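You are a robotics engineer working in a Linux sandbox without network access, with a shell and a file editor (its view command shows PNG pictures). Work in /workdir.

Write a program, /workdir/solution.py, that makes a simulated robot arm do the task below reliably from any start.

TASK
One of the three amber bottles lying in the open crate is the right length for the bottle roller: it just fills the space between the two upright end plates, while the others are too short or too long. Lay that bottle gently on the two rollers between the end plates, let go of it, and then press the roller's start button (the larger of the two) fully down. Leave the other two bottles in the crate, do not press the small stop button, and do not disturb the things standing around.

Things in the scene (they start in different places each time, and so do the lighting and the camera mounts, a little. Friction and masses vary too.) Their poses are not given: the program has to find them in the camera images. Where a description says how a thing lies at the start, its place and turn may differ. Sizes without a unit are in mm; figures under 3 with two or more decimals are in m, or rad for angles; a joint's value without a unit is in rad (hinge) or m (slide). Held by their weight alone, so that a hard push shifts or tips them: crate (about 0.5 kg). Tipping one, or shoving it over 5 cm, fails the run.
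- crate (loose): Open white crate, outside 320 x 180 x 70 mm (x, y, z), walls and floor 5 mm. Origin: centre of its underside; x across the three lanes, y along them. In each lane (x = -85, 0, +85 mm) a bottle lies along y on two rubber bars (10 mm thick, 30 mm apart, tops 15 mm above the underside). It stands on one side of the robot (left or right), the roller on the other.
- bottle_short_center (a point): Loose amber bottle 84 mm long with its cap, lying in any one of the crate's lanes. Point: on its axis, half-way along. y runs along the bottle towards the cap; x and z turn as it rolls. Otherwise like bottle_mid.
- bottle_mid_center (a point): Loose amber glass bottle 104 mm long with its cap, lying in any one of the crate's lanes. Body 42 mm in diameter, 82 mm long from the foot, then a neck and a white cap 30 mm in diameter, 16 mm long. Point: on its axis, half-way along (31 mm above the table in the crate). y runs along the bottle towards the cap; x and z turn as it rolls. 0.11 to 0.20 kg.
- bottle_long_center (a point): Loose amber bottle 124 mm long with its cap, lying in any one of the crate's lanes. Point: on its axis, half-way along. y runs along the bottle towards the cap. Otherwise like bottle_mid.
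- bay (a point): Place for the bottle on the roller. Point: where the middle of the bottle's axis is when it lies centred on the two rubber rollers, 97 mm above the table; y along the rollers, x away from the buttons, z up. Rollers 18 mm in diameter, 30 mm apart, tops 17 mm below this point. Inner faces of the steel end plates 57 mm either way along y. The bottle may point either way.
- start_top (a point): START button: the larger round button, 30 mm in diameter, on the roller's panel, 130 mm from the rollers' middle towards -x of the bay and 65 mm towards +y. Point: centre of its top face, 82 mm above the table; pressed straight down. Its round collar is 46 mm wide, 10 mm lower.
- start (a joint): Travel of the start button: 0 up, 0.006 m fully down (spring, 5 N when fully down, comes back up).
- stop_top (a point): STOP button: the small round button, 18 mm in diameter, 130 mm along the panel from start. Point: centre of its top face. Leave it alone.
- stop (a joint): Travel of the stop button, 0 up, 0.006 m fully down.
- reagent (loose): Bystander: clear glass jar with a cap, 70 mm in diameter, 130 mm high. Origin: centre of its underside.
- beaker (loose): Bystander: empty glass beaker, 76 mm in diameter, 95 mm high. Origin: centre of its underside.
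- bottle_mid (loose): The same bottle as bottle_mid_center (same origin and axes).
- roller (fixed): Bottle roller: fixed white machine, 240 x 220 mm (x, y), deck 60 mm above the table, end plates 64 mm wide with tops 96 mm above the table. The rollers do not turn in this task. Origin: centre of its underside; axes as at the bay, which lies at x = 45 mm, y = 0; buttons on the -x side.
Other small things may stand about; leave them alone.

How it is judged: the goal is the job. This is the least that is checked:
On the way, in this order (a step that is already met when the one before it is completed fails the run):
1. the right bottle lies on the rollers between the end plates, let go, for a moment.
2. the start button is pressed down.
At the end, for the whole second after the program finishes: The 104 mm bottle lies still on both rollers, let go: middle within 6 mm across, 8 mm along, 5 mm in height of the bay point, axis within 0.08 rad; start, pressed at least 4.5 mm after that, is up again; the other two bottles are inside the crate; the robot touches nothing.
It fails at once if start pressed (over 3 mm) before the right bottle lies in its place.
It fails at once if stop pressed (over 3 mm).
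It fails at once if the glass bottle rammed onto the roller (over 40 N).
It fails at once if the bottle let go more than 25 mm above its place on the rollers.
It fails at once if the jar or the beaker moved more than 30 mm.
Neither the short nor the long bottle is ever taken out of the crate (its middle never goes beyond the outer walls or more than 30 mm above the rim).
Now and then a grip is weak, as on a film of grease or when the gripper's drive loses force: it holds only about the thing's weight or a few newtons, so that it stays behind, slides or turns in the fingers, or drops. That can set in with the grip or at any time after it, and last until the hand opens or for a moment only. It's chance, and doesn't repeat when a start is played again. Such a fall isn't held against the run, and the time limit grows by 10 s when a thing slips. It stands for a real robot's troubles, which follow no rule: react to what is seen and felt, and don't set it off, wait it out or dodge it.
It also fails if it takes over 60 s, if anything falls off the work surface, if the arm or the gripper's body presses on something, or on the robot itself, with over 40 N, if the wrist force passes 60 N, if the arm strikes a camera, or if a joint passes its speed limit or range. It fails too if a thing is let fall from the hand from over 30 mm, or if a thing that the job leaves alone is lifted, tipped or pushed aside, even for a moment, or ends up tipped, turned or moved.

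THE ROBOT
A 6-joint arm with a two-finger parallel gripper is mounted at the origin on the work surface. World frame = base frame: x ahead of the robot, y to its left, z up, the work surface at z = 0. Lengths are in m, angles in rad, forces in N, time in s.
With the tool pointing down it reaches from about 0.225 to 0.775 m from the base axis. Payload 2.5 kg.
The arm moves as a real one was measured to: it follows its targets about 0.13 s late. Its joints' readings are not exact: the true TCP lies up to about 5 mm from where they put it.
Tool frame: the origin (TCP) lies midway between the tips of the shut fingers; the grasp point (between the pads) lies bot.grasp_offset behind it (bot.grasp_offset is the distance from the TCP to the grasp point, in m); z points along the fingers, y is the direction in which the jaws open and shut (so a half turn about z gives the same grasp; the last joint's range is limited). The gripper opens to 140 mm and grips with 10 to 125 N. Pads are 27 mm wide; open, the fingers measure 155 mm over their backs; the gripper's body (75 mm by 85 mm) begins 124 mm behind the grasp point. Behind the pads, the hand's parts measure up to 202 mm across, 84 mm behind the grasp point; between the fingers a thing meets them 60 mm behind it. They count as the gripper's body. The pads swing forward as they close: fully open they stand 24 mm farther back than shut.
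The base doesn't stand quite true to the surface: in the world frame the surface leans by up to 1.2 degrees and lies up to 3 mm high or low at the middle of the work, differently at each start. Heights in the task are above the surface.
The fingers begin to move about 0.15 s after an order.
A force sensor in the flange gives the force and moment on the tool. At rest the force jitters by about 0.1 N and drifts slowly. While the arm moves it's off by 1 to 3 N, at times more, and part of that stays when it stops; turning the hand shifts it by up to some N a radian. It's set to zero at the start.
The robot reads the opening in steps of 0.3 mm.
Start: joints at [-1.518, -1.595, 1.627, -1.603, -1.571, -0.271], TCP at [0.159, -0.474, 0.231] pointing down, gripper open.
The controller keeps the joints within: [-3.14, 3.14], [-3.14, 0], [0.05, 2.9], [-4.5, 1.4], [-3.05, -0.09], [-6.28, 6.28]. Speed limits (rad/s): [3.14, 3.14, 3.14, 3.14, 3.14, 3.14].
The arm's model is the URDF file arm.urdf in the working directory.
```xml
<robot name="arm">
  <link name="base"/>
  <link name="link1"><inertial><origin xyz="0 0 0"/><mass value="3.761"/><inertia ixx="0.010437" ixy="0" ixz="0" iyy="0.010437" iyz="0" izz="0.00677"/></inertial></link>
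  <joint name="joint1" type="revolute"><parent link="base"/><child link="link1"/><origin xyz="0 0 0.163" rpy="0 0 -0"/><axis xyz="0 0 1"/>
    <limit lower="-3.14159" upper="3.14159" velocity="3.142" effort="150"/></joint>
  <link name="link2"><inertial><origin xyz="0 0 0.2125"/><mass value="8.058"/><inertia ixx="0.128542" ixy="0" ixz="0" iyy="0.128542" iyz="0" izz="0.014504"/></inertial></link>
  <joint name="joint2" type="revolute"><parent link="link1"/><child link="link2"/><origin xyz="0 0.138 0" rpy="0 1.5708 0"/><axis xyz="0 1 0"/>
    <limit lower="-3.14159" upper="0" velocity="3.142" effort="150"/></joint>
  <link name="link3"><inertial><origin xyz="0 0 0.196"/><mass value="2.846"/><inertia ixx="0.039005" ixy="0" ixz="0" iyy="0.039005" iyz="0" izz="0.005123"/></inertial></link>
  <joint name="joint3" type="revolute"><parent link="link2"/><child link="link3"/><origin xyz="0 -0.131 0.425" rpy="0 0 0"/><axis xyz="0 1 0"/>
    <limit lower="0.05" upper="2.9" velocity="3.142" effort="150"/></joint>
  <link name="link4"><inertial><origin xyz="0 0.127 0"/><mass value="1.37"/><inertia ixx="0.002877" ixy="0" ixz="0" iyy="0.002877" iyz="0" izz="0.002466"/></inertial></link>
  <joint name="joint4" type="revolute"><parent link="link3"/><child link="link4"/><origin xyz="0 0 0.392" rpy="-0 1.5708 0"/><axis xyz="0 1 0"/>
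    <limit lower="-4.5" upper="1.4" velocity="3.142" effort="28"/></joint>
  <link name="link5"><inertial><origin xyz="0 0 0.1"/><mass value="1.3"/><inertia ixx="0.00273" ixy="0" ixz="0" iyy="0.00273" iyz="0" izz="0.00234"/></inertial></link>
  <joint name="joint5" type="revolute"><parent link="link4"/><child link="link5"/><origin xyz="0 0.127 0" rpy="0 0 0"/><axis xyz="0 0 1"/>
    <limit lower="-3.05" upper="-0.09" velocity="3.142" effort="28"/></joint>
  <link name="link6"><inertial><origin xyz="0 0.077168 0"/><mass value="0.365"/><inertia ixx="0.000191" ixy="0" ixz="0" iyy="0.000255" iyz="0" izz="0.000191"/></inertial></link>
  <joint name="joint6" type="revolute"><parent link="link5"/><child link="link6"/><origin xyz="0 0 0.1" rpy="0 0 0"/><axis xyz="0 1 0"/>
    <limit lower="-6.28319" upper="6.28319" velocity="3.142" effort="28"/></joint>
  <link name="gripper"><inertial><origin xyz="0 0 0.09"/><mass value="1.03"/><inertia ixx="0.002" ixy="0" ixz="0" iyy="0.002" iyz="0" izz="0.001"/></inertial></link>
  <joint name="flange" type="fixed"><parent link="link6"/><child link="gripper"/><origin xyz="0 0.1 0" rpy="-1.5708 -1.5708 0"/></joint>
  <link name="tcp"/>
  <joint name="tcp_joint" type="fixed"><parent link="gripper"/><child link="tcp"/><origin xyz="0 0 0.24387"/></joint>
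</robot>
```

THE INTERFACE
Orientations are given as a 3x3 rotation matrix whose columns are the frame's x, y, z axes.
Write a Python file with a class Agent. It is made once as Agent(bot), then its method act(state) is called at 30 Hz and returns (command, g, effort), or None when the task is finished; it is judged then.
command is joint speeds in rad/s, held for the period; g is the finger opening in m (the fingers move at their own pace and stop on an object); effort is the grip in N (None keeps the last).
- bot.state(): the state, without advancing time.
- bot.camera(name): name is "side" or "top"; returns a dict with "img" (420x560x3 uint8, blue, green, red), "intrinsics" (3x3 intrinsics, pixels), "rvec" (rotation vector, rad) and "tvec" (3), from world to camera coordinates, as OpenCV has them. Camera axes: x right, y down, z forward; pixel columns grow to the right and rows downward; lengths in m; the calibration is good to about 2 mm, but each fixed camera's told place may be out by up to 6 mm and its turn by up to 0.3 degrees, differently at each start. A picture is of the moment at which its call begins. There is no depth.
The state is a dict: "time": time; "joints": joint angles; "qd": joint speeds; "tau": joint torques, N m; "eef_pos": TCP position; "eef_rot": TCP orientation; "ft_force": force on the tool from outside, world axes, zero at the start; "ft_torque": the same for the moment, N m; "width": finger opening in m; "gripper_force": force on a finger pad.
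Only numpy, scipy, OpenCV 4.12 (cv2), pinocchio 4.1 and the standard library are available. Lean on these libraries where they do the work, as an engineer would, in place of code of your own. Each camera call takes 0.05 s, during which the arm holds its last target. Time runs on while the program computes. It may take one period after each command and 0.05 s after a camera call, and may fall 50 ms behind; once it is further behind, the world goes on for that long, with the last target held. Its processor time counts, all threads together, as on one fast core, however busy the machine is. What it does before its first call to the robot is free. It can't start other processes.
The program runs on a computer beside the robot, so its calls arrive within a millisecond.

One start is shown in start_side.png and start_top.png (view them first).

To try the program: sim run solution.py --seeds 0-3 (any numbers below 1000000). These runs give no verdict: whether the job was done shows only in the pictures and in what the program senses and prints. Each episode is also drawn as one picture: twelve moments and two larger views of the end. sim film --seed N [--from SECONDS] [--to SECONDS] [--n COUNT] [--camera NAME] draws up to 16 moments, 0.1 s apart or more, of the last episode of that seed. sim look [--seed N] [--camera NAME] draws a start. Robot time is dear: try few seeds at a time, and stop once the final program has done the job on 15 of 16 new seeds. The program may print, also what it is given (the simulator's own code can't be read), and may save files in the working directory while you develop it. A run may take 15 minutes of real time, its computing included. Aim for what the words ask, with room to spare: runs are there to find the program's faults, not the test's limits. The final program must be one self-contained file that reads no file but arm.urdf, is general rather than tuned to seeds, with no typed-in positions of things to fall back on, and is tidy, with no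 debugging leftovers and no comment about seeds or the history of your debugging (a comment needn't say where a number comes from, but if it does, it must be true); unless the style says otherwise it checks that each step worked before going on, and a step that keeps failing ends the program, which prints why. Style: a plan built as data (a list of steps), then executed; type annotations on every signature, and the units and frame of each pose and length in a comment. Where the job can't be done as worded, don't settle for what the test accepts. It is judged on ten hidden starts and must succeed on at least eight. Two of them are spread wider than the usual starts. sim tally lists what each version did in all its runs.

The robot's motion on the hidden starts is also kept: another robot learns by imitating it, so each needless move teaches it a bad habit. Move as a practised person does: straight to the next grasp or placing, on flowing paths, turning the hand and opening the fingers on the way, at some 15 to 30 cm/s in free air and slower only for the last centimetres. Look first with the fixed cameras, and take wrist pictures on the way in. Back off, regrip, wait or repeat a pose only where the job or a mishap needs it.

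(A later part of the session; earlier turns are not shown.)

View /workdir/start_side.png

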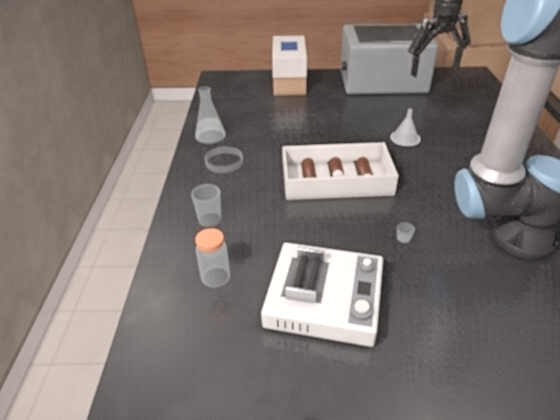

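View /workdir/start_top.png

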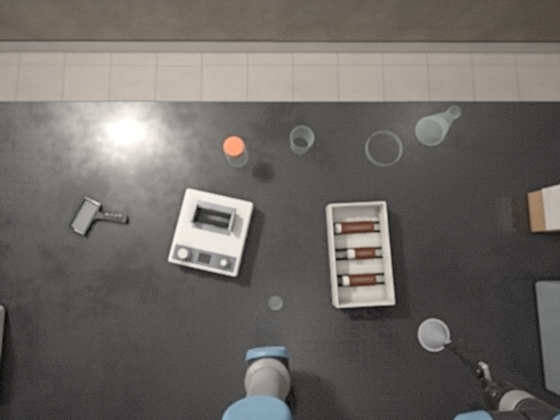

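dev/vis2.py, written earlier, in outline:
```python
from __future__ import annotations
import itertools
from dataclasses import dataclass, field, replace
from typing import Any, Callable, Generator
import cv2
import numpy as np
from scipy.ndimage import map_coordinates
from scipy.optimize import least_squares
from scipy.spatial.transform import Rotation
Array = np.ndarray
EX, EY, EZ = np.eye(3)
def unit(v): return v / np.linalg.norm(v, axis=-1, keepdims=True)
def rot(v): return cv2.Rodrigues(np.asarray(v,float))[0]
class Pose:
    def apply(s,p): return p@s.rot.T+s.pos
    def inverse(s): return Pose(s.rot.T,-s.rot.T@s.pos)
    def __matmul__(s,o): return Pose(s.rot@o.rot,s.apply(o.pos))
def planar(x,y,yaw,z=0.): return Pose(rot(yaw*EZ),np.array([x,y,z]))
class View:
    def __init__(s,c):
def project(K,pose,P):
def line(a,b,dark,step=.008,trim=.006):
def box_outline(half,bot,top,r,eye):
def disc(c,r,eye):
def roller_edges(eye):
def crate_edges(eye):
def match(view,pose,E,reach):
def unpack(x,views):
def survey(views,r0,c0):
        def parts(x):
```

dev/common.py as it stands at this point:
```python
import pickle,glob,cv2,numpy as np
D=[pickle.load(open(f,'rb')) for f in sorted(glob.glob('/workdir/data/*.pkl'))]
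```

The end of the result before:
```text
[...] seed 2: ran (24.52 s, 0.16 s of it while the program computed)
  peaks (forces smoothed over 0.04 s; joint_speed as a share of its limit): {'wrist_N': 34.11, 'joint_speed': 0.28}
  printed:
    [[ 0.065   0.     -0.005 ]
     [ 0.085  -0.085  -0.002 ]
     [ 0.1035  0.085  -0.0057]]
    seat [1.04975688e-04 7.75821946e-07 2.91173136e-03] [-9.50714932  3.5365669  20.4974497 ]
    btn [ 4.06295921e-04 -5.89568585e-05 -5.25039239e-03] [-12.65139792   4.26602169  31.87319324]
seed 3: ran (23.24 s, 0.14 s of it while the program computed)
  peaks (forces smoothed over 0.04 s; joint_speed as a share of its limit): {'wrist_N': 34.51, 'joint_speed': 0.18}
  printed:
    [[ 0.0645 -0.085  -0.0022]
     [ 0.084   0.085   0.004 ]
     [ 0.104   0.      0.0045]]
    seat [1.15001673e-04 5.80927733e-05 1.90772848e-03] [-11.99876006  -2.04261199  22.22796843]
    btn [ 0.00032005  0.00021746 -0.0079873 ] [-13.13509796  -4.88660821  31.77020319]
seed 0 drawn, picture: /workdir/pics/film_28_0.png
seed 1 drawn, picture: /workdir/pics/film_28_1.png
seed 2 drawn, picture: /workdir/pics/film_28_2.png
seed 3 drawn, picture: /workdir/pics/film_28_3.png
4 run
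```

```bash
cd /workdir/dev; cat > show.py <<'E'
import pickle,glob,numpy as np,cv2
from vis2 import *
np.set_printoptions(linewidth=200,suppress=True,precision=2)
L=[pickle.load(open(f,'rb')) for f in sorted(glob.glob('../logs/*.pkl'))]
if __name__=='__main__':
  rows=[]
  for l in L[:4]:
    for ci in (2,3):
        r=[]
        for p in l['pics'][1:]:
            if p[0]=='close':continue
            v=View(p[ci]); c=project(v.K,v.pose,p[1]['eef_pos']+[0.03*(p[0]=='tobutton'),0,0.02])
            r.append(cv2.resize(cv2.getRectSubPix(v.img,(110,80),tuple(c)),None,fx=3,fy=3,interpolation=cv2.INTER_CUBIC))
        rows.append(np.hstack(r))
  cv2.imwrite('../pics/h.png',np.vstack(rows))
  for tag,p,q,g,st in L[0]['log']:
    if tag in('close','held','pressed','open') or (tag in('touch','press') and st['ft_force'][2]>1) or int(st['time']*30)%8==0: print(tag,round(st['time'],2),(st['eef_pos']-p)*1e3,st['ft_force'],st['ft_torque'],round(st['width']*1e3,1),round(st['gripper_force'],1))
E
python3 show.py
```

View /workdir/pics/h.png

View /workdir/pics/film_28_0.png

```text
 0.0 [0. 0. 0.] [0. 0. 0.] [-0.01  0.    0.01] 140.1 0.0
approach 0.28 [-0.11 -0.07  0.02] [-0.2  -0.01 -0.02] [-0.01  0.01  0.  ] 140.1 0.0
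approach 0.54 [-5.25 -3.37  0.91] [-0.64 -0.47 -0.21] [-0.03  0.06 -0.  ] 105.2 0.0
approach 0.81 [-10.86  -6.96   1.85] [-0.68 -0.28 -1.05] [-0.03  0.03  0.01] 76.1 0.0
approach 1.07 [-15.51 -10.05   2.74] [-0.76 -0.55 -0.47] [-0.02  0.02  0.01] 76.1 0.0
approach 1.34 [-19.22 -12.51   3.41] [-0.19 -0.6   0.6 ] [-0.02  0.04 -0.01] 76.1 0.0
approach 1.61 [-21.99 -14.37   3.92] [-0.89 -0.99  0.94] [0.   0.03 0.01] 76.1 0.0
approach 1.88 [-23.84 -15.61   4.23] [-0.04 -0.8  -0.94] [-0.02  0.03 -0.  ] 76.1 0.0
approach 2.14 [-24.75 -16.23   4.43] [-0.78 -0.89  0.  ] [-0.02  0.01  0.01] 76.1 0.0
approach 2.41 [-24.72 -16.21   4.44] [-0.43 -0.88  0.99] [ 0.    0.03 -0.  ] 76.1 0.0
approach 2.67 [-23.74 -15.56   4.29] [ 0.05 -0.14 -1.12] [-0.01  0.04  0.01] 76.1 0.0
approach 2.94 [-21.81 -14.26   3.95] [-0.37 -0.82 -0.83] [-0.01  0.03 -0.01] 76.1 0.0
approach 3.21 [-18.91 -12.33   3.42] [-0.37 -0.96 -0.4 ] [-0.    0.02  0.  ] 76.1 0.0
approach 3.48 [-15.06  -9.78   2.7 ] [ 0.26 -0.04 -0.09] [ 0.02  0.01 -0.  ] 76.1 0.0
approach 3.74 [-10.27  -6.63   1.82] [ 0.31 -0.07  0.39] [ 0.02  0.02 -0.01] 76.1 0.0
approach 4.01 [-4.53 -2.88  0.79] [ 0.29 -0.82  0.08] [0.03 0.01 0.01] 76.1 0.0
down 4.28 [-0.22 -0.11  2.16] [ 0.21 -0.68  0.25] [0.   0.04 0.01] 76.1 0.0
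down 4.54 [-0.11 -0.    7.21] [-0.3  -0.04  0.38] [-0.    0.03 -0.02] 76.1 0.0
down 4.81 [-0.16 -0.   10.54] [ 0.25 -0.07  0.14] [0.   0.05 0.03] 76.1 0.0
down 5.08 [-0.2   0.   11.95] [ 1.1  -1.04  0.17] [-0.02  0.04  0.01] 76.1 0.0
down 5.34 [-0.21  0.01 11.46] [-0.09 -0.43  0.01] [0.   0.03 0.01] 76.1 0.0
down 5.61 [-0.19  0.02  9.07] [ 0.4  -0.49  0.13] [-0.01  0.02 -0.02] 76.1 0.0
down 5.88 [-0.12  0.02  4.82] [ 0.04  0.11 -0.42] [0.02 0.03 0.01] 76.1 0.0
down 6.14 [-0.06  0.02  0.26] [ 0.27 -0.28 -0.13] [-0.01  0.03  0.01] 76.1 0.0
down 6.41 [-0.    0.    0.01] [0.46 0.06 0.24] [-0.01  0.03 -0.  ] 76.1 0.0
close 6.54 [0.   0.   0.01] [ 0.15 -0.11  0.26] [-0.02  0.05  0.02] 76.1 0.0
close 6.58 [0.   0.   0.01] [ 0.22 -0.04  0.14] [0.   0.04 0.01] 76.1 0.0
close 6.61 [0.   0.   0.01] [ 0.02 -0.13  0.05] [ 0.01  0.07 -0.01] 76.1 0.0
close 6.64 [0. 0. 0.] [-0.1  -0.21  0.25] [-0.02  0.04  0.01] 76.1 0.0
close 6.67 [0.01 0.   0.01] [ 0.12 -0.33  0.24] [-0.02  0.03 -0.  ] 73.5 0.0
close 6.71 [0.01 0.   0.02] [ 0.27 -0.3  -0.07] [-0.    0.03  0.01] 66.0 0.0
close 6.74 [0.01 0.   0.01] [ 0.23 -0.23  0.18] [-0.    0.05 -0.  ] 57.7 0.0
close 6.78 [0.   0.   0.01] [ 0.05 -0.04  0.23] [-0.    0.02  0.  ] 49.4 0.0
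close 6.81 [-0.29 -0.04 -0.05] [-16.92  -0.71   5.64] [-0.19  3.89 -0.09] 41.4 7.6
close 6.84 [ 0.17 -0.12  0.32] [ 1.24 -0.5   0.5 ] [-0.   -0.08 -0.02] 40.2 30.8
close 6.88 [ 0.14 -0.1   0.25] [-0.33 -0.46  2.28] [-0.05  0.06 -0.01] 40.2 31.0
close 6.91 [ 0.14 -0.1   0.25] [-0.26 -0.66  2.31] [-0.04  0.09 -0.  ] 40.2 31.0
close 6.94 [ 0.15 -0.1   0.26] [-0.45 -0.49  1.99] [-0.06  0.08  0.  ] 40.2 31.0
close 6.97 [ 0.14 -0.1   0.25] [-0.31 -0.33  1.86] [-0.04  0.07 -0.01] 40.2 31.0
close 7.01 [ 0.15 -0.1   0.26] [-0.27 -0.51  1.91] [-0.05  0.09 -0.02] 40.2 31.0
close 7.04 [ 0.15 -0.1   0.26] [-0.35 -0.59  2.06] [-0.03  0.07 -0.02] 40.2 31.0
close 7.08 [ 0.15 -0.1   0.26] [-0.36 -0.51  1.95] [-0.03  0.08 -0.01] 40.2 31.0
close 7.11 [ 0.14 -0.1   0.25] [-0.35 -0.42  2.11] [-0.05  0.1  -0.03] 40.2 31.0
close 7.14 [ 0.14 -0.1   0.25] [-0.59 -0.22  2.05] [-0.05  0.08  0.  ] 40.2 31.0
close 7.17 [ 0.14 -0.1   0.25] [-0.5  -0.52  1.98] [-0.02  0.09 -0.01] 40.2 31.0
close 7.21 [ 0.14 -0.1   0.25] [-0.33 -0.27  2.14] [-0.05  0.09  0.  ] 40.2 31.0
close 7.24 [ 0.15 -0.1   0.26] [-0.1  -0.44  2.09] [-0.07  0.09 -0.03] 40.2 31.0
close 7.28 [ 0.14 -0.1   0.25] [-0.44 -0.23  2.  ] [-0.04  0.07 -0.02] 40.2 31.0
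close 7.31 [ 0.15 -0.1   0.26] [-0.27 -0.69  1.86] [-0.02  0.1  -0.02] 40.2 31.0
close 7.34 [ 0.15 -0.1   0.26] [-0.14 -0.41  2.31] [-0.03  0.08 -0.01] 40.2 31.0
close 7.38 [ 0.15 -0.1   0.26] [-0.59 -0.49  2.43] [-0.03  0.1  -0.01] 40.2 31.0
close 7.41 [ 0.15 -0.1   0.26] [-0.15 -0.25  1.9 ] [-0.03  0.07  0.  ] 40.2 31.0
close 7.44 [ 0.15 -0.1   0.26] [-0.29 -0.25  2.08] [-0.04  0.09 -0.01] 40.2 31.0
close 7.47 [ 0.15 -0.1   0.26] [-0.24 -0.38  1.89] [-0.05  0.08 -0.01] 40.2 31.0
close 7.51 [ 0.15 -0.1   0.26] [-0.44 -0.56  1.75] [-0.04  0.09 -0.01] 40.2 31.0
close 7.54 [ 0.15 -0.1   0.26] [-0.27 -0.41  2.28] [-0.03  0.08 -0.01] 40.2 31.0
close 7.58 [ 0.15 -0.1   0.26] [-0.34 -0.35  2.07] [-0.03  0.06 -0.02] 40.2 31.0
close 7.61 [ 0.14 -0.1   0.25] [-0.14 -0.38  2.01] [-0.02  0.07 -0.01] 40.2 31.0
close 7.64 [ 0.14 -0.1   0.25] [-0.49 -0.51  1.86] [-0.05  0.09 -0.  ] 40.2 31.0
close 7.67 [ 0.14 -0.09  0.25] [-0.22 -0.29  2.12] [-0.02  0.08 -0.02] 40.2 31.0
close 7.71 [ 0.14 -0.09  0.25] [-0.39 -0.35  2.3 ] [-0.03  0.06  0.02] 40.2 31.0
lift 8.01 [-0.08  0.07 -6.65] [ 0.04 -0.55 -2.36] [0.01 0.05 0.  ] 40.2 30.7
lift 8.28 [  0.18   0.02 -15.91] [-0.45  0.12 -2.29] [0.02 0.03 0.01] 40.2 30.7
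lift 8.54 [  0.39  -0.04 -18.13] [ 0.39 -0.71 -2.22] [0.02 0.04 0.01] 40.2 30.7
lift 8.81 [  0.35  -0.05 -13.1 ] [ 0.23 -0.91 -1.77] [0.02 0.05 0.01] 40.2 30.7
lift 9.07 [ 0.11 -0.02 -1.93] [ 0.33  0.   -1.74] [0.02 0.04 0.02] 40.2 30.7
lift 9.34 [-0.07  0.03 -0.19] [-0.18 -0.52 -2.34] [ 0.02  0.05 -0.01] 40.2 30.7
carry 9.61 [ 0.55 -1.83 -0.13] [-0.14 -0.76 -2.05] [-0.04  0.02 -0.01] 40.2 30.7
carry 9.88 [  4.1  -13.21   0.06] [ 0.3  -1.63 -1.65] [-0.07  0.   -0.02] 40.2 30.7
carry 10.14 [  6.98 -21.91   0.31] [-0.24 -0.97 -1.61] [-0.04  0.03  0.01] 40.2 30.7
carry 10.41 [  8.7  -26.93   0.48] [ 0.19 -1.21 -2.28] [-0.03  0.01  0.  ] 40.2 30.7
carry 10.68 [  9.19 -28.3    0.53] [-0.16 -1.1  -2.41] [0.01 0.05 0.01] 40.2 30.7
carry 10.94 [  8.45 -26.01   0.47] [ 0.4  -1.13 -1.78] [0.03 0.03 0.01] 40.2 30.7
carry 11.21 [  6.5  -20.08   0.36] [ 0.78 -0.47 -1.4 ] [0.06 0.04 0.02] 40.2 30.7
carry 11.47 [  3.3  -10.45   0.12] [-0.25 -0.39 -2.11] [0.08 0.05 0.01] 40.2 30.7
carry 11.74 [ 0.11 -0.63 -0.1 ] [ 0.36 -0.61 -1.9 ] [ 0.02  0.05 -0.01] 40.2 30.7
carry 12.01 [-0.09 -0.01 -0.14] [ 0.42 -1.32 -1.84] [-0.01  0.03  0.02] 40.2 30.7
lower 12.28 [-0.09  0.01  5.64] [ 0.36 -0.91 -0.83] [-0.    0.04 -0.01] 40.2 30.7
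lower 12.54 [-0.23 -0.01  3.14] [ 0.37 -0.31 -1.79] [ 0.    0.05 -0.01] 40.2 30.7
lower 12.81 [-0.11 -0.01 -0.09] [ 0.3  -0.62 -1.26] [ 0.01  0.01 -0.  ] 40.2 30.7
touch 13.07 [-0.12  0.    1.74] [ 0.02 -0.92 -1.55] [ 0.03  0.04 -0.  ] 40.2 30.7
touch 13.34 [-0.14  0.    1.77] [ 0.08 -0.69 -1.11] [-0.    0.05  0.01] 40.2 30.7
touch 13.61 [-0.14  0.    1.77] [ 0.32 -0.53 -1.82] [0.   0.03 0.03] 40.2 30.7
touch 13.88 [-0.14  0.    1.78] [ 0.16 -0.89 -1.49] [-0.    0.04  0.02] 40.2 30.7
touch 14.14 [-0.14  0.    1.78] [ 0.05 -0.63 -1.28] [ 0.    0.04 -0.01] 40.2 30.7
touch 14.41 [-0.14 -0.    1.77] [ 0.56 -0.84 -1.45] [-0.01  0.02  0.01] 40.2 30.7
touch 14.51 [-0.13  0.01  1.78] [-1.26 -0.07  5.34] [ 0.04  0.46 -0.02] 40.2 31.4
held 14.54 [-0.03  0.02  1.6 ] [-6.41 -1.07 13.22] [-0.2   2.05 -0.04] 40.2 31.9
held 14.57 [0.02 0.03 1.5 ] [-8.75 -1.24 17.83] [-0.3   2.81 -0.06] 40.2 32.3
held 14.61 [0.05 0.03 1.46] [-9.91 -1.34 20.15] [-0.38  3.25 -0.09] 40.2 32.5
held 14.64 [0.07 0.03 1.44] [-11.01  -1.92  21.13] [-0.41  3.49 -0.06] 40.2 32.6
held 14.68 [0.07 0.04 1.42] [-11.57  -1.89  21.85] [-0.47  3.63 -0.1 ] 40.2 32.6
held 14.71 [0.08 0.04 1.42] [-11.64  -1.72  21.95] [-0.46  3.71 -0.09] 40.2 32.7
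held 14.74 [0.08 0.04 1.41] [-11.8   -1.75  22.19] [-0.48  3.74 -0.08] 40.2 32.7
held 14.78 [0.08 0.04 1.41] [-11.63  -1.77  22.41] [-0.47  3.78 -0.09] 40.2 32.7
held 14.81 [0.09 0.04 1.41] [-11.92  -1.97  22.52] [-0.46  3.79 -0.1 ] 40.2 32.7
held 14.84 [0.09 0.05 1.41] [-12.26  -1.9   22.06] [-0.47  3.81 -0.09] 40.2 32.7
held 14.88 [0.09 0.04 1.41] [-11.96  -1.8   22.34] [-0.49  3.82 -0.11] 40.2 32.7
held 14.91 [0.09 0.04 1.41] [-11.88  -1.69  22.54] [-0.47  3.83 -0.08] 40.2 32.7
held 14.94 [0.09 0.04 1.41] [-11.89  -1.74  22.3 ] [-0.47  3.83 -0.09] 40.2 32.7
held 14.97 [0.09 0.04 1.41] [-11.96  -1.87  22.55] [-0.47  3.82 -0.1 ] 40.2 32.7
held 15.01 [0.09 0.04 1.41] [-12.    -2.04  22.23] [-0.47  3.81 -0.1 ] 40.2 32.7
open 15.14 [0.09 0.04 1.4 ] [-11.94  -1.74  22.39] [-0.51  3.81 -0.08] 40.2 32.7
open 15.18 [0.09 0.04 1.4 ] [-11.91  -1.91  22.36] [-0.48  3.82 -0.09] 40.2 32.7
open 15.21 [0.09 0.04 1.4 ] [-11.96  -1.69  22.42] [-0.47  3.81 -0.09] 40.2 32.7
open 15.24 [0.09 0.04 1.4 ] [-12.08  -1.7   22.69] [-0.48  3.82 -0.09] 40.2 32.7
open 15.28 [0.05 0.04 1.34] [-4.43 -1.2   1.45] [-0.16  0.98  0.  ] 42.4 0.7
open 15.31 [0.08 0.06 0.76] [ 0.19 -0.49 -0.24] [ 0.02  0.02 -0.01] 49.9 0.0
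open 15.34 [0.03 0.04 0.38] [ 0.04 -0.71  0.14] [-0.    0.06 -0.01] 58.2 0.0
open 15.38 [0.01 0.01 0.19] [ 0.29 -0.53  0.19] [-0.01  0.02 -0.01] 66.8 0.0
open 15.41 [0.   0.01 0.1 ] [ 0.09 -0.82  0.18] [-0.02  0.04 -0.  ] 69.8 0.0
open 15.44 [0.   0.   0.06] [-0.01 -1.02 -0.17] [-0.01  0.03  0.01] 70.0 0.0
open 15.47 [0.   0.   0.03] [ 0.01 -0.71  0.15] [-0.01  0.06  0.  ] 70.0 0.0
open 15.51 [0.   0.   0.02] [ 0.28 -0.71 -0.04] [0.01 0.03 0.01] 70.0 0.0
open 15.54 [0.   0.   0.01] [ 0.37 -0.87  0.04] [ 0.    0.05 -0.  ] 70.0 0.0
open 15.57 [0.   0.   0.01] [ 0.26 -0.77 -0.13] [0.01 0.02 0.01] 70.0 0.0
open 15.61 [0. 0. 0.] [ 0.02 -0.46  0.03] [-0.01  0.04  0.01] 70.0 0.0
open 15.64 [0. 0. 0.] [ 0.31 -0.57  0.06] [ 0.01  0.03 -0.  ] 70.0 0.0
open 15.68 [0. 0. 0.] [ 0.17 -0.69 -0.02] [-0.01  0.05  0.  ] 70.0 0.0
open 15.71 [0. 0. 0.] [ 0.2  -0.96 -0.09] [-0.02  0.02 -0.01] 70.0 0.0
open 15.74 [0. 0. 0.] [ 0.43 -0.55 -0.2 ] [-0.02  0.03 -0.  ] 70.0 0.0
open 15.78 [ 0. -0.  0.] [ 0.17 -0.6   0.03] [-0.01  0.04  0.01] 70.0 0.0
open 15.81 [0. 0. 0.] [ 0.14 -0.77  0.08] [-0.03  0.05  0.01] 70.0 0.0
open 15.84 [0. 0. 0.] [ 0.24 -0.72 -0.04] [ 0.    0.05 -0.02] 70.0 0.0
open 15.88 [ 0. -0.  0.] [ 0.28 -0.87 -0.18] [-0.    0.03 -0.01] 70.0 0.0
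open 15.91 [0. 0. 0.] [ 0.52 -0.6  -0.06] [-0.    0.05 -0.01] 70.0 0.0
up 16.01 [-0.   -0.01 -3.76] [ 0.52 -0.59 -0.56] [ 0.02  0.03 -0.  ] 70.0 0.0
up 16.27 [  0.31  -0.03 -16.98] [ 0.64 -0.84 -0.93] [0.01 0.03 0.01] 70.0 0.0
up 16.54 [ 0.4  0.  -7.3] [ 0.09 -0.84  0.02] [0.01 0.04 0.01] 70.0 0.0
tobutton 16.81 [ 9.82 -8.01  0.97] [ 0.9  -1.32 -0.81] [-0.06 -0.03 -0.  ] 43.4 0.0
tobutton 17.07 [ 17.67 -14.26   2.09] [ 0.94 -0.76  0.17] [-0.02 -0.01  0.01] 0.0 0.0
tobutton 17.34 [ 17.73 -14.21   2.15] [ 0.33 -0.89 -0.41] [0.01 0.04 0.02] 0.0 0.0
tobutton 17.61 [ 9.84 -7.86  1.23] [-0.01 -0.45 -0.03] [ 0.04  0.09 -0.  ] 0.0 0.0
tobutton 17.88 [ 0.46 -0.33  0.11] [ 0.63 -0.73 -0.31] [0.02 0.04 0.  ] 0.0 0.0
tobutton 18.14 [ 0.   -0.    0.35] [ 0.93 -1.08 -0.51] [-0.01  0.03 -0.  ] 0.0 0.0
tobutton 18.41 [-0.07  0.05 10.61] [ 0.1  -0.88  0.68] [-0.01  0.03  0.  ] 0.0 0.0
tobutton 18.68 [-0.18  0.01  6.93] [ 0.18 -0.3  -0.35] [-0.01  0.04  0.  ] 0.0 0.0
tobutton 18.94 [-0.04 -0.01  0.16] [ 0.62 -0.64  0.42] [0.02 0.04 0.  ] 0.0 0.0
press 19.21 [-0.01  0.01  1.44] [ 0.63 -0.54  0.13] [-0.01  0.03  0.01] 0.0 0.0
press 19.48 [-0.03  0.01  1.53] [ 0.55 -0.79  0.26] [-0.01  0.04 -0.01] 0.0 0.0
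press 19.74 [-0.03  0.    1.54] [ 0.69 -0.6   0.41] [0.   0.05 0.01] 0.0 0.0
press 20.01 [-0.03  0.01  1.53] [ 0.47 -0.18  0.48] [-0.01  0.04  0.01] 0.0 0.0
press 20.27 [-0.    0.02  1.57] [-0.56 -0.65  1.85] [-0.04  0.23  0.  ] 0.0 0.8
press 20.31 [-0.    0.02  1.6 ] [-0.86 -0.88  2.07] [-0.04  0.26 -0.01] 0.0 0.9
press 20.34 [0.   0.02 1.62] [-0.74 -0.82  2.21] [-0.05  0.28  0.02] 0.0 1.0
press 20.38 [-0.    0.03  1.63] [-1.   -0.58  2.36] [-0.05  0.31  0.01] 0.0 1.1
press 20.41 [0.   0.03 1.64] [-0.78 -0.57  2.53] [-0.07  0.35  0.02] 0.0 1.2
press 20.44 [0.01 0.04 1.66] [-1.01 -0.73  2.67] [-0.07  0.38  0.01] 0.0 1.3
press 20.48 [0.01 0.04 1.67] [-0.84 -0.89  2.73] [-0.06  0.4   0.02] 0.0 1.4
press 20.51 [0.02 0.04 1.69] [-1.22 -0.84  3.7 ] [-0.06  0.44  0.  ] 0.0 1.5
press 20.54 [0.02 0.05 1.7 ] [-0.58 -0.76  3.46] [-0.05  0.44  0.01] 0.0 1.6
press 20.57 [0.02 0.05 1.71] [-1.04 -1.12  3.54] [-0.07  0.5   0.02] 0.0 1.8
press 20.61 [0.03 0.05 1.72] [-0.78 -0.62  4.29] [-0.07  0.53  0.02] 0.0 1.9
press 20.64 [0.03 0.06 1.73] [-1.25 -0.8   4.13] [-0.08  0.52 -0.01] 0.0 2.0
press 20.68 [0.03 0.06 1.74] [-1.44 -0.9   4.48] [-0.09  0.56  0.  ] 0.0 2.1
press 20.71 [0.04 0.07 1.77] [-1.33 -1.32  4.55] [-0.1   0.61  0.01] 0.0 2.2
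press 20.74 [0.04 0.07 1.77] [-2.07 -1.12  4.77] [-0.08  0.63  0.  ] 0.0 2.3
press 20.77 [0.04 0.08 1.78] [-2.35 -1.23  7.05] [-0.06  0.8   0.02] 0.0 3.8
press 20.81 [0.12 0.11 1.96] [-5.56 -2.24 16.14] [-0.54  2.06 -0.  ] 0.0 8.1
pressed 20.84 [0.19 0.12 1.83] [-8.33 -3.28 21.86] [-0.83  2.93 -0.03] 0.0 11.0
pressed 20.88 [0.24 0.14 1.73] [-10.27  -3.71  26.6 ] [-1.06  3.59 -0.03] 0.0 13.3
pressed 20.91 [0.27 0.15 1.67] [-11.63  -4.35  28.69] [-1.22  4.01 -0.04] 0.0 14.5
pressed 20.94 [0.29 0.16 1.65] [-12.48  -4.34  30.04] [-1.32  4.23 -0.03] 0.0 15.1
pressed 20.98 [0.31 0.16 1.64] [-12.79  -4.55  30.87] [-1.36  4.36 -0.04] 0.0 15.4
pressed 21.01 [0.31 0.17 1.63] [-12.93  -4.78  31.16] [-1.38  4.42 -0.04] 0.0 15.6
pressed 21.04 [0.31 0.16 1.63] [-13.09  -4.61  31.16] [-1.42  4.48 -0.04] 0.0 15.7
pressed 21.07 [0.32 0.16 1.63] [-13.27  -4.86  31.55] [-1.42  4.51 -0.05] 0.0 15.7
pressed 21.11 [0.32 0.16 1.62] [-13.28  -4.84  31.53] [-1.44  4.52 -0.07] 0.0 15.8
pressed 21.14 [0.32 0.17 1.62] [-13.17  -4.73  31.64] [-1.43  4.54 -0.05] 0.0 15.8
pressed 21.18 [0.31 0.17 1.62] [-13.38  -5.17  31.3 ] [-1.44  4.53 -0.04] 0.0 15.8
pressed 21.21 [0.31 0.17 1.62] [-12.9   -4.91  31.33] [-1.44  4.55 -0.05] 0.0 15.8
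pressed 21.24 [0.32 0.17 1.62] [-13.32  -4.64  31.71] [-1.45  4.55 -0.05] 0.0 15.8
pressed 21.27 [0.32 0.17 1.62] [-13.12  -4.92  31.24] [-1.44  4.53 -0.04] 0.0 15.8
pressed 21.31 [0.32 0.16 1.62] [-13.14  -4.89  31.77] [-1.45  4.55 -0.04] 0.0 15.8
away 21.34 [0.33 0.17 1.14] [-13.11  -5.08  31.22] [-1.45  4.53 -0.05] 0.0 15.8
away 21.61 [  0.23  -0.04 -15.32] [-0.08 -0.75 -1.33] [-0.01  0.03  0.02] 0.0 0.0
away 21.88 [  0.46   0.03 -12.13] [ 0.92 -0.57 -0.3 ] [-0.    0.04 -0.  ] 0.0 0.0
```

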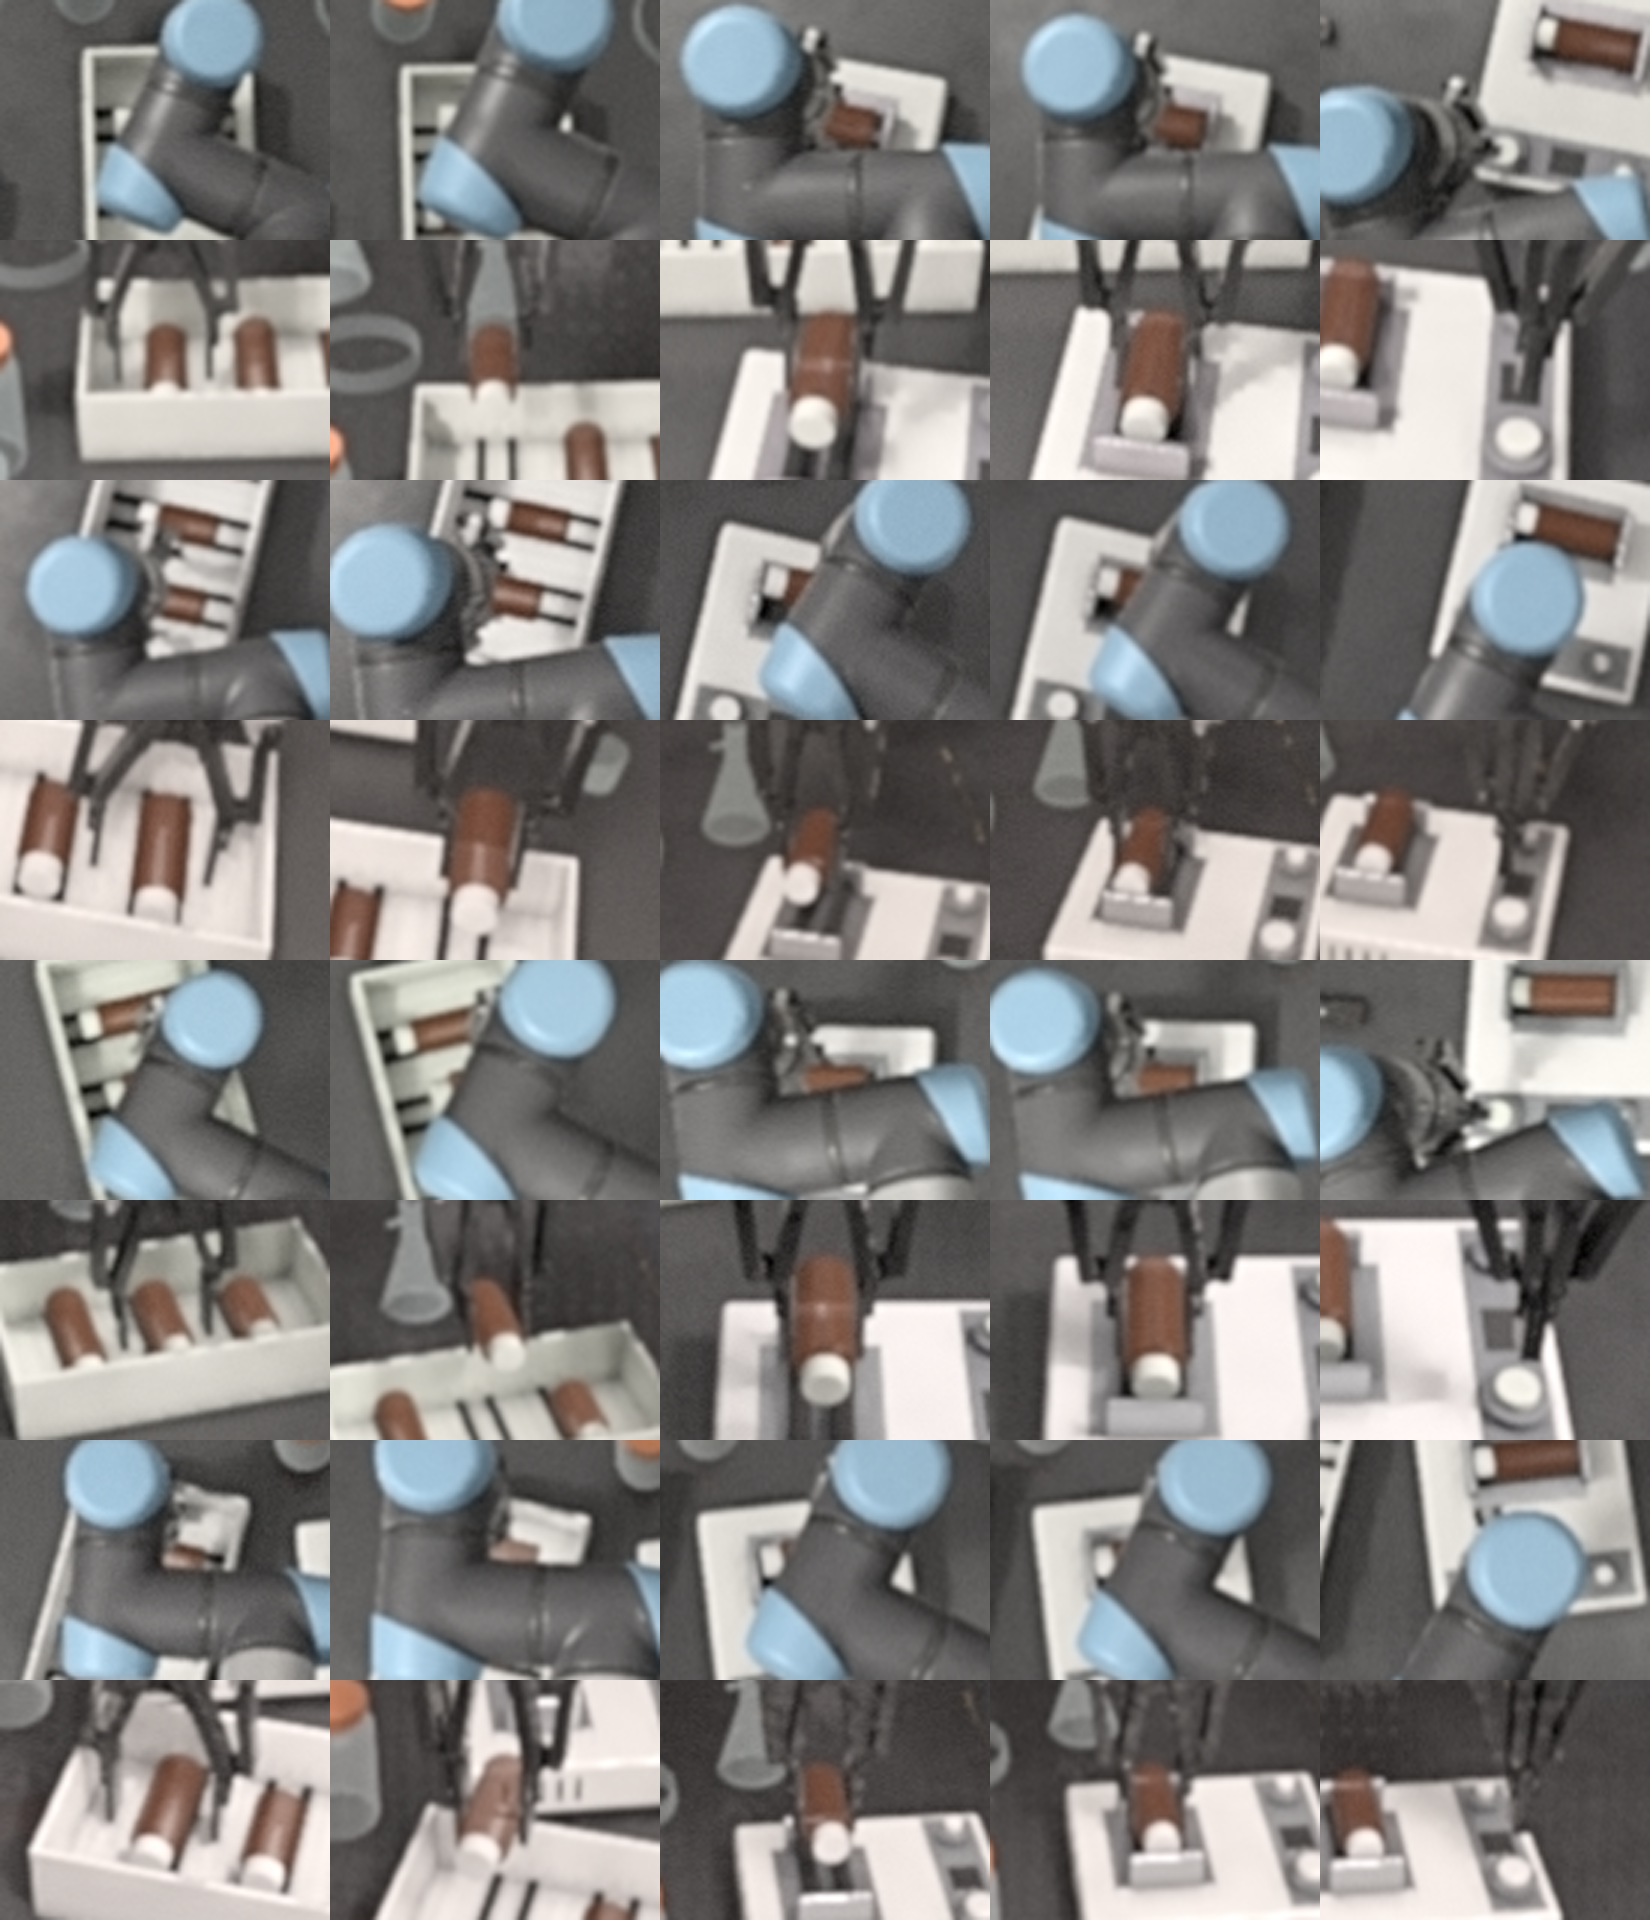

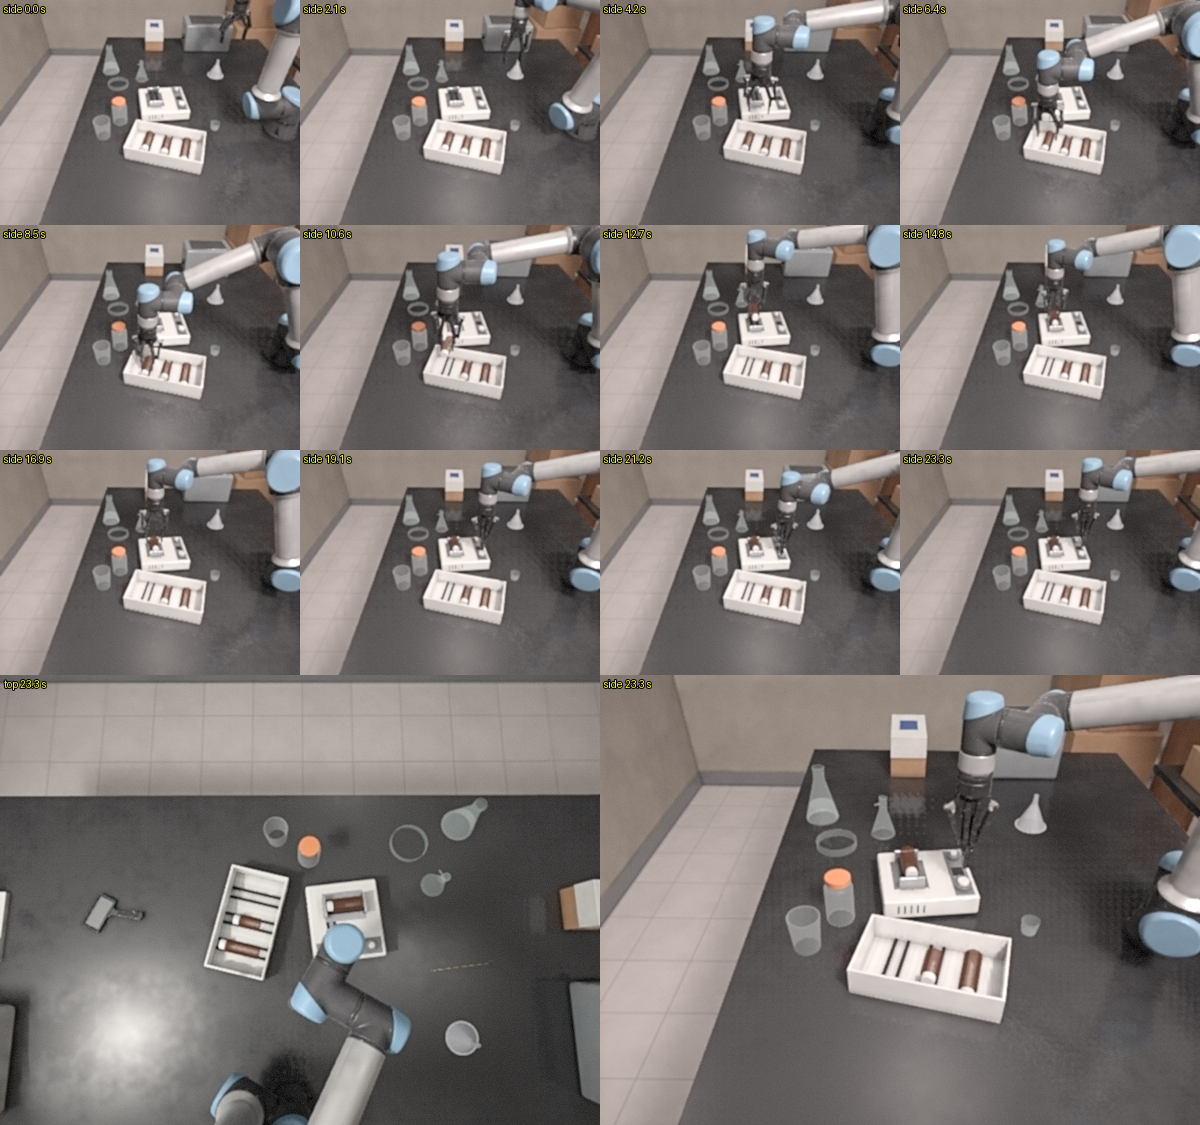

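```bash
cd /workdir/dev; python3 - <<'E'
from show import *
from common import D
for l in L:
    A=[];b=[]
    ls=[e[4] for e in l['log'] if e[0] in('press','pressed')]; f0=np.mean([s['ft_force'] for s in ls[:10]],0); t0=np.mean([s['ft_torque'] for s in ls[:10]],0)
    F=np.mean([s['ft_force'] for s in ls[-8:]],0)-f0; T=np.mean([s['ft_torque'] for s in ls[-8:]],0)-t0
    R=ls[-1]['eef_rot']; F=R.T@F;T=R.T@T; print(F,T,-T[0]/F[1],T[1]/F[0])
    print([ (np.round(e[4]['ft_force'],1),e[4]['width']) for e in l['log'] if e[0]=='close'][-1])
rows=[]
def am(im): 
    i=im.astype(np.float32); return np.clip((i[...,2]-i[...,1])*4+40,0,255).astype(np.uint8)
for im,b in((D[0]['top']['img'],(170,150)),(D[15]['top']['img'],(170,170)),(D[10]['side']['img'],(200,200)),(L[0]['pics'][4][3]['img'],(200,120))):
    c=im[b[1]:b[1]+130,b[0]:b[0]+200]; rows.append(np.hstack([c,cv2.cvtColor(am(c),cv2.COLOR_GRAY2BGR)]))
cv2.imwrite('../pics/a.png',cv2.resize(np.vstack(rows),None,fx=3.5,fy=3.5,interpolation=cv2.INTER_NEAREST))
E
sim tally
```

View /workdir/pics/a.png

```text
[  6.43  11.9  -31.6 ] [-4.18  2.18  0.01] 0.35162026699358256 0.3389750680153907
(array([-0.4, -0.4,  2.3]), 0.040159999999999994)
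[ -2.87  12.62 -31.67] [-4.49 -0.86  0.06] 0.3559126334768309 0.2997405690376022
(array([-2.4, -0.9,  3.5]), 0.040410999999999996)
[  4.31   9.24 -24.12] [-3.22  1.61  0.02] 0.3484442196175146 0.3733506464443226
(array([-0.9, -0.4,  3. ]), 0.040410999999999996)
[ -7.74  11.64 -32.53] [-4.06 -2.59  0.04] 0.3484218932730633 0.33431281060459705
(array([ 2.6, -1.2,  3.1]), 0.040410999999999996)
version 1, dev/grab.py: 2 runs, on seeds 0-1; peak wrist force 0 N, highest fall 0 mm, largest shift of a thing to be left alone 0 mm
version 2, dev/grab.py: 22 runs, on seeds 2-23; peak wrist force 0 N, highest fall 0 mm, largest shift of a thing to be left alone 0 mm
version 3, dev/proto.py: 4 runs, on seeds 0-3; peak wrist force 35 N, highest fall 0 mm, largest shift of a thing to be left alone 0 mm
The program as it stands hasn't run.
```

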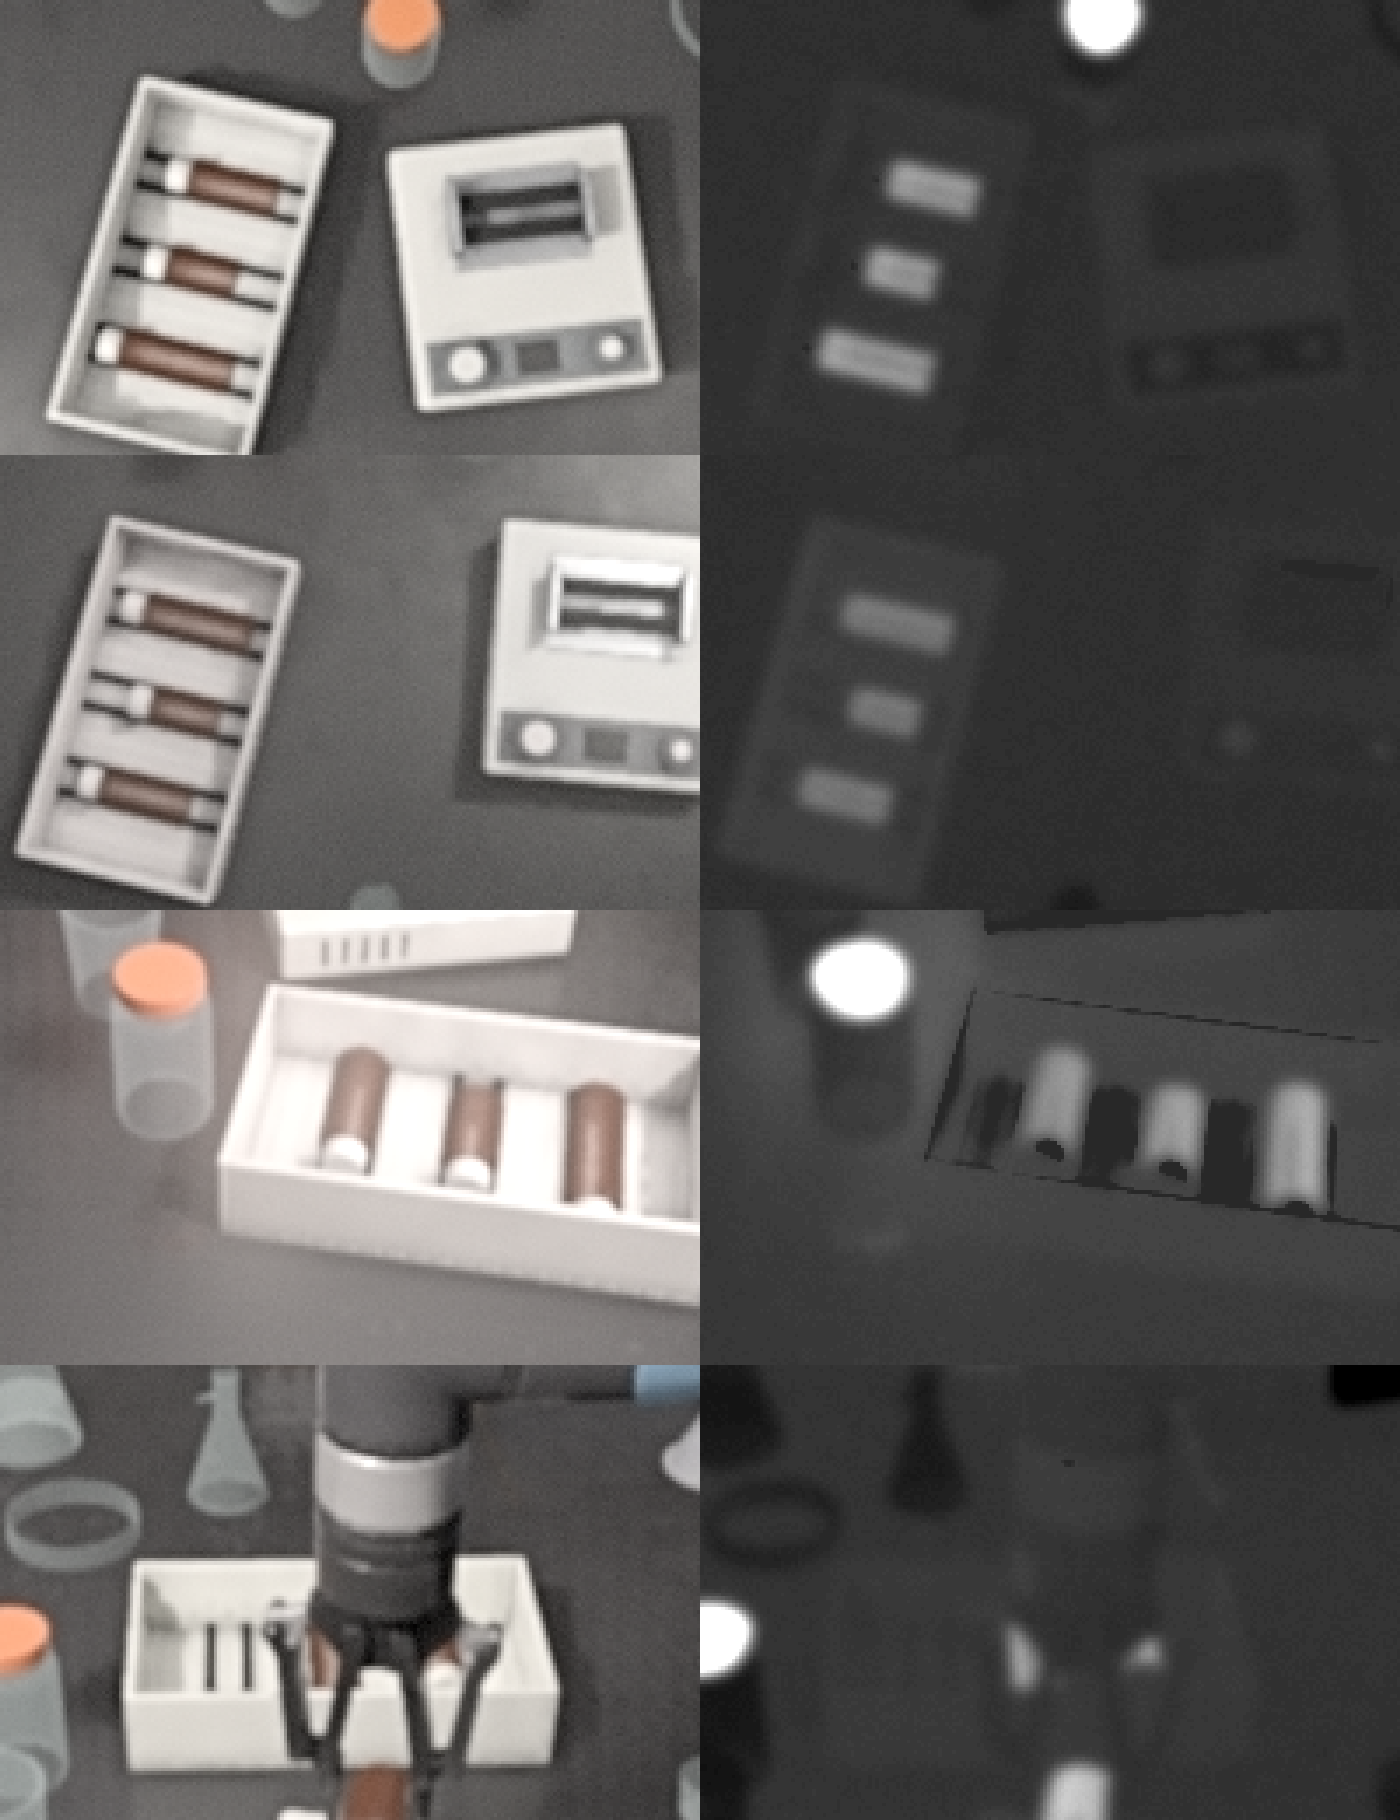

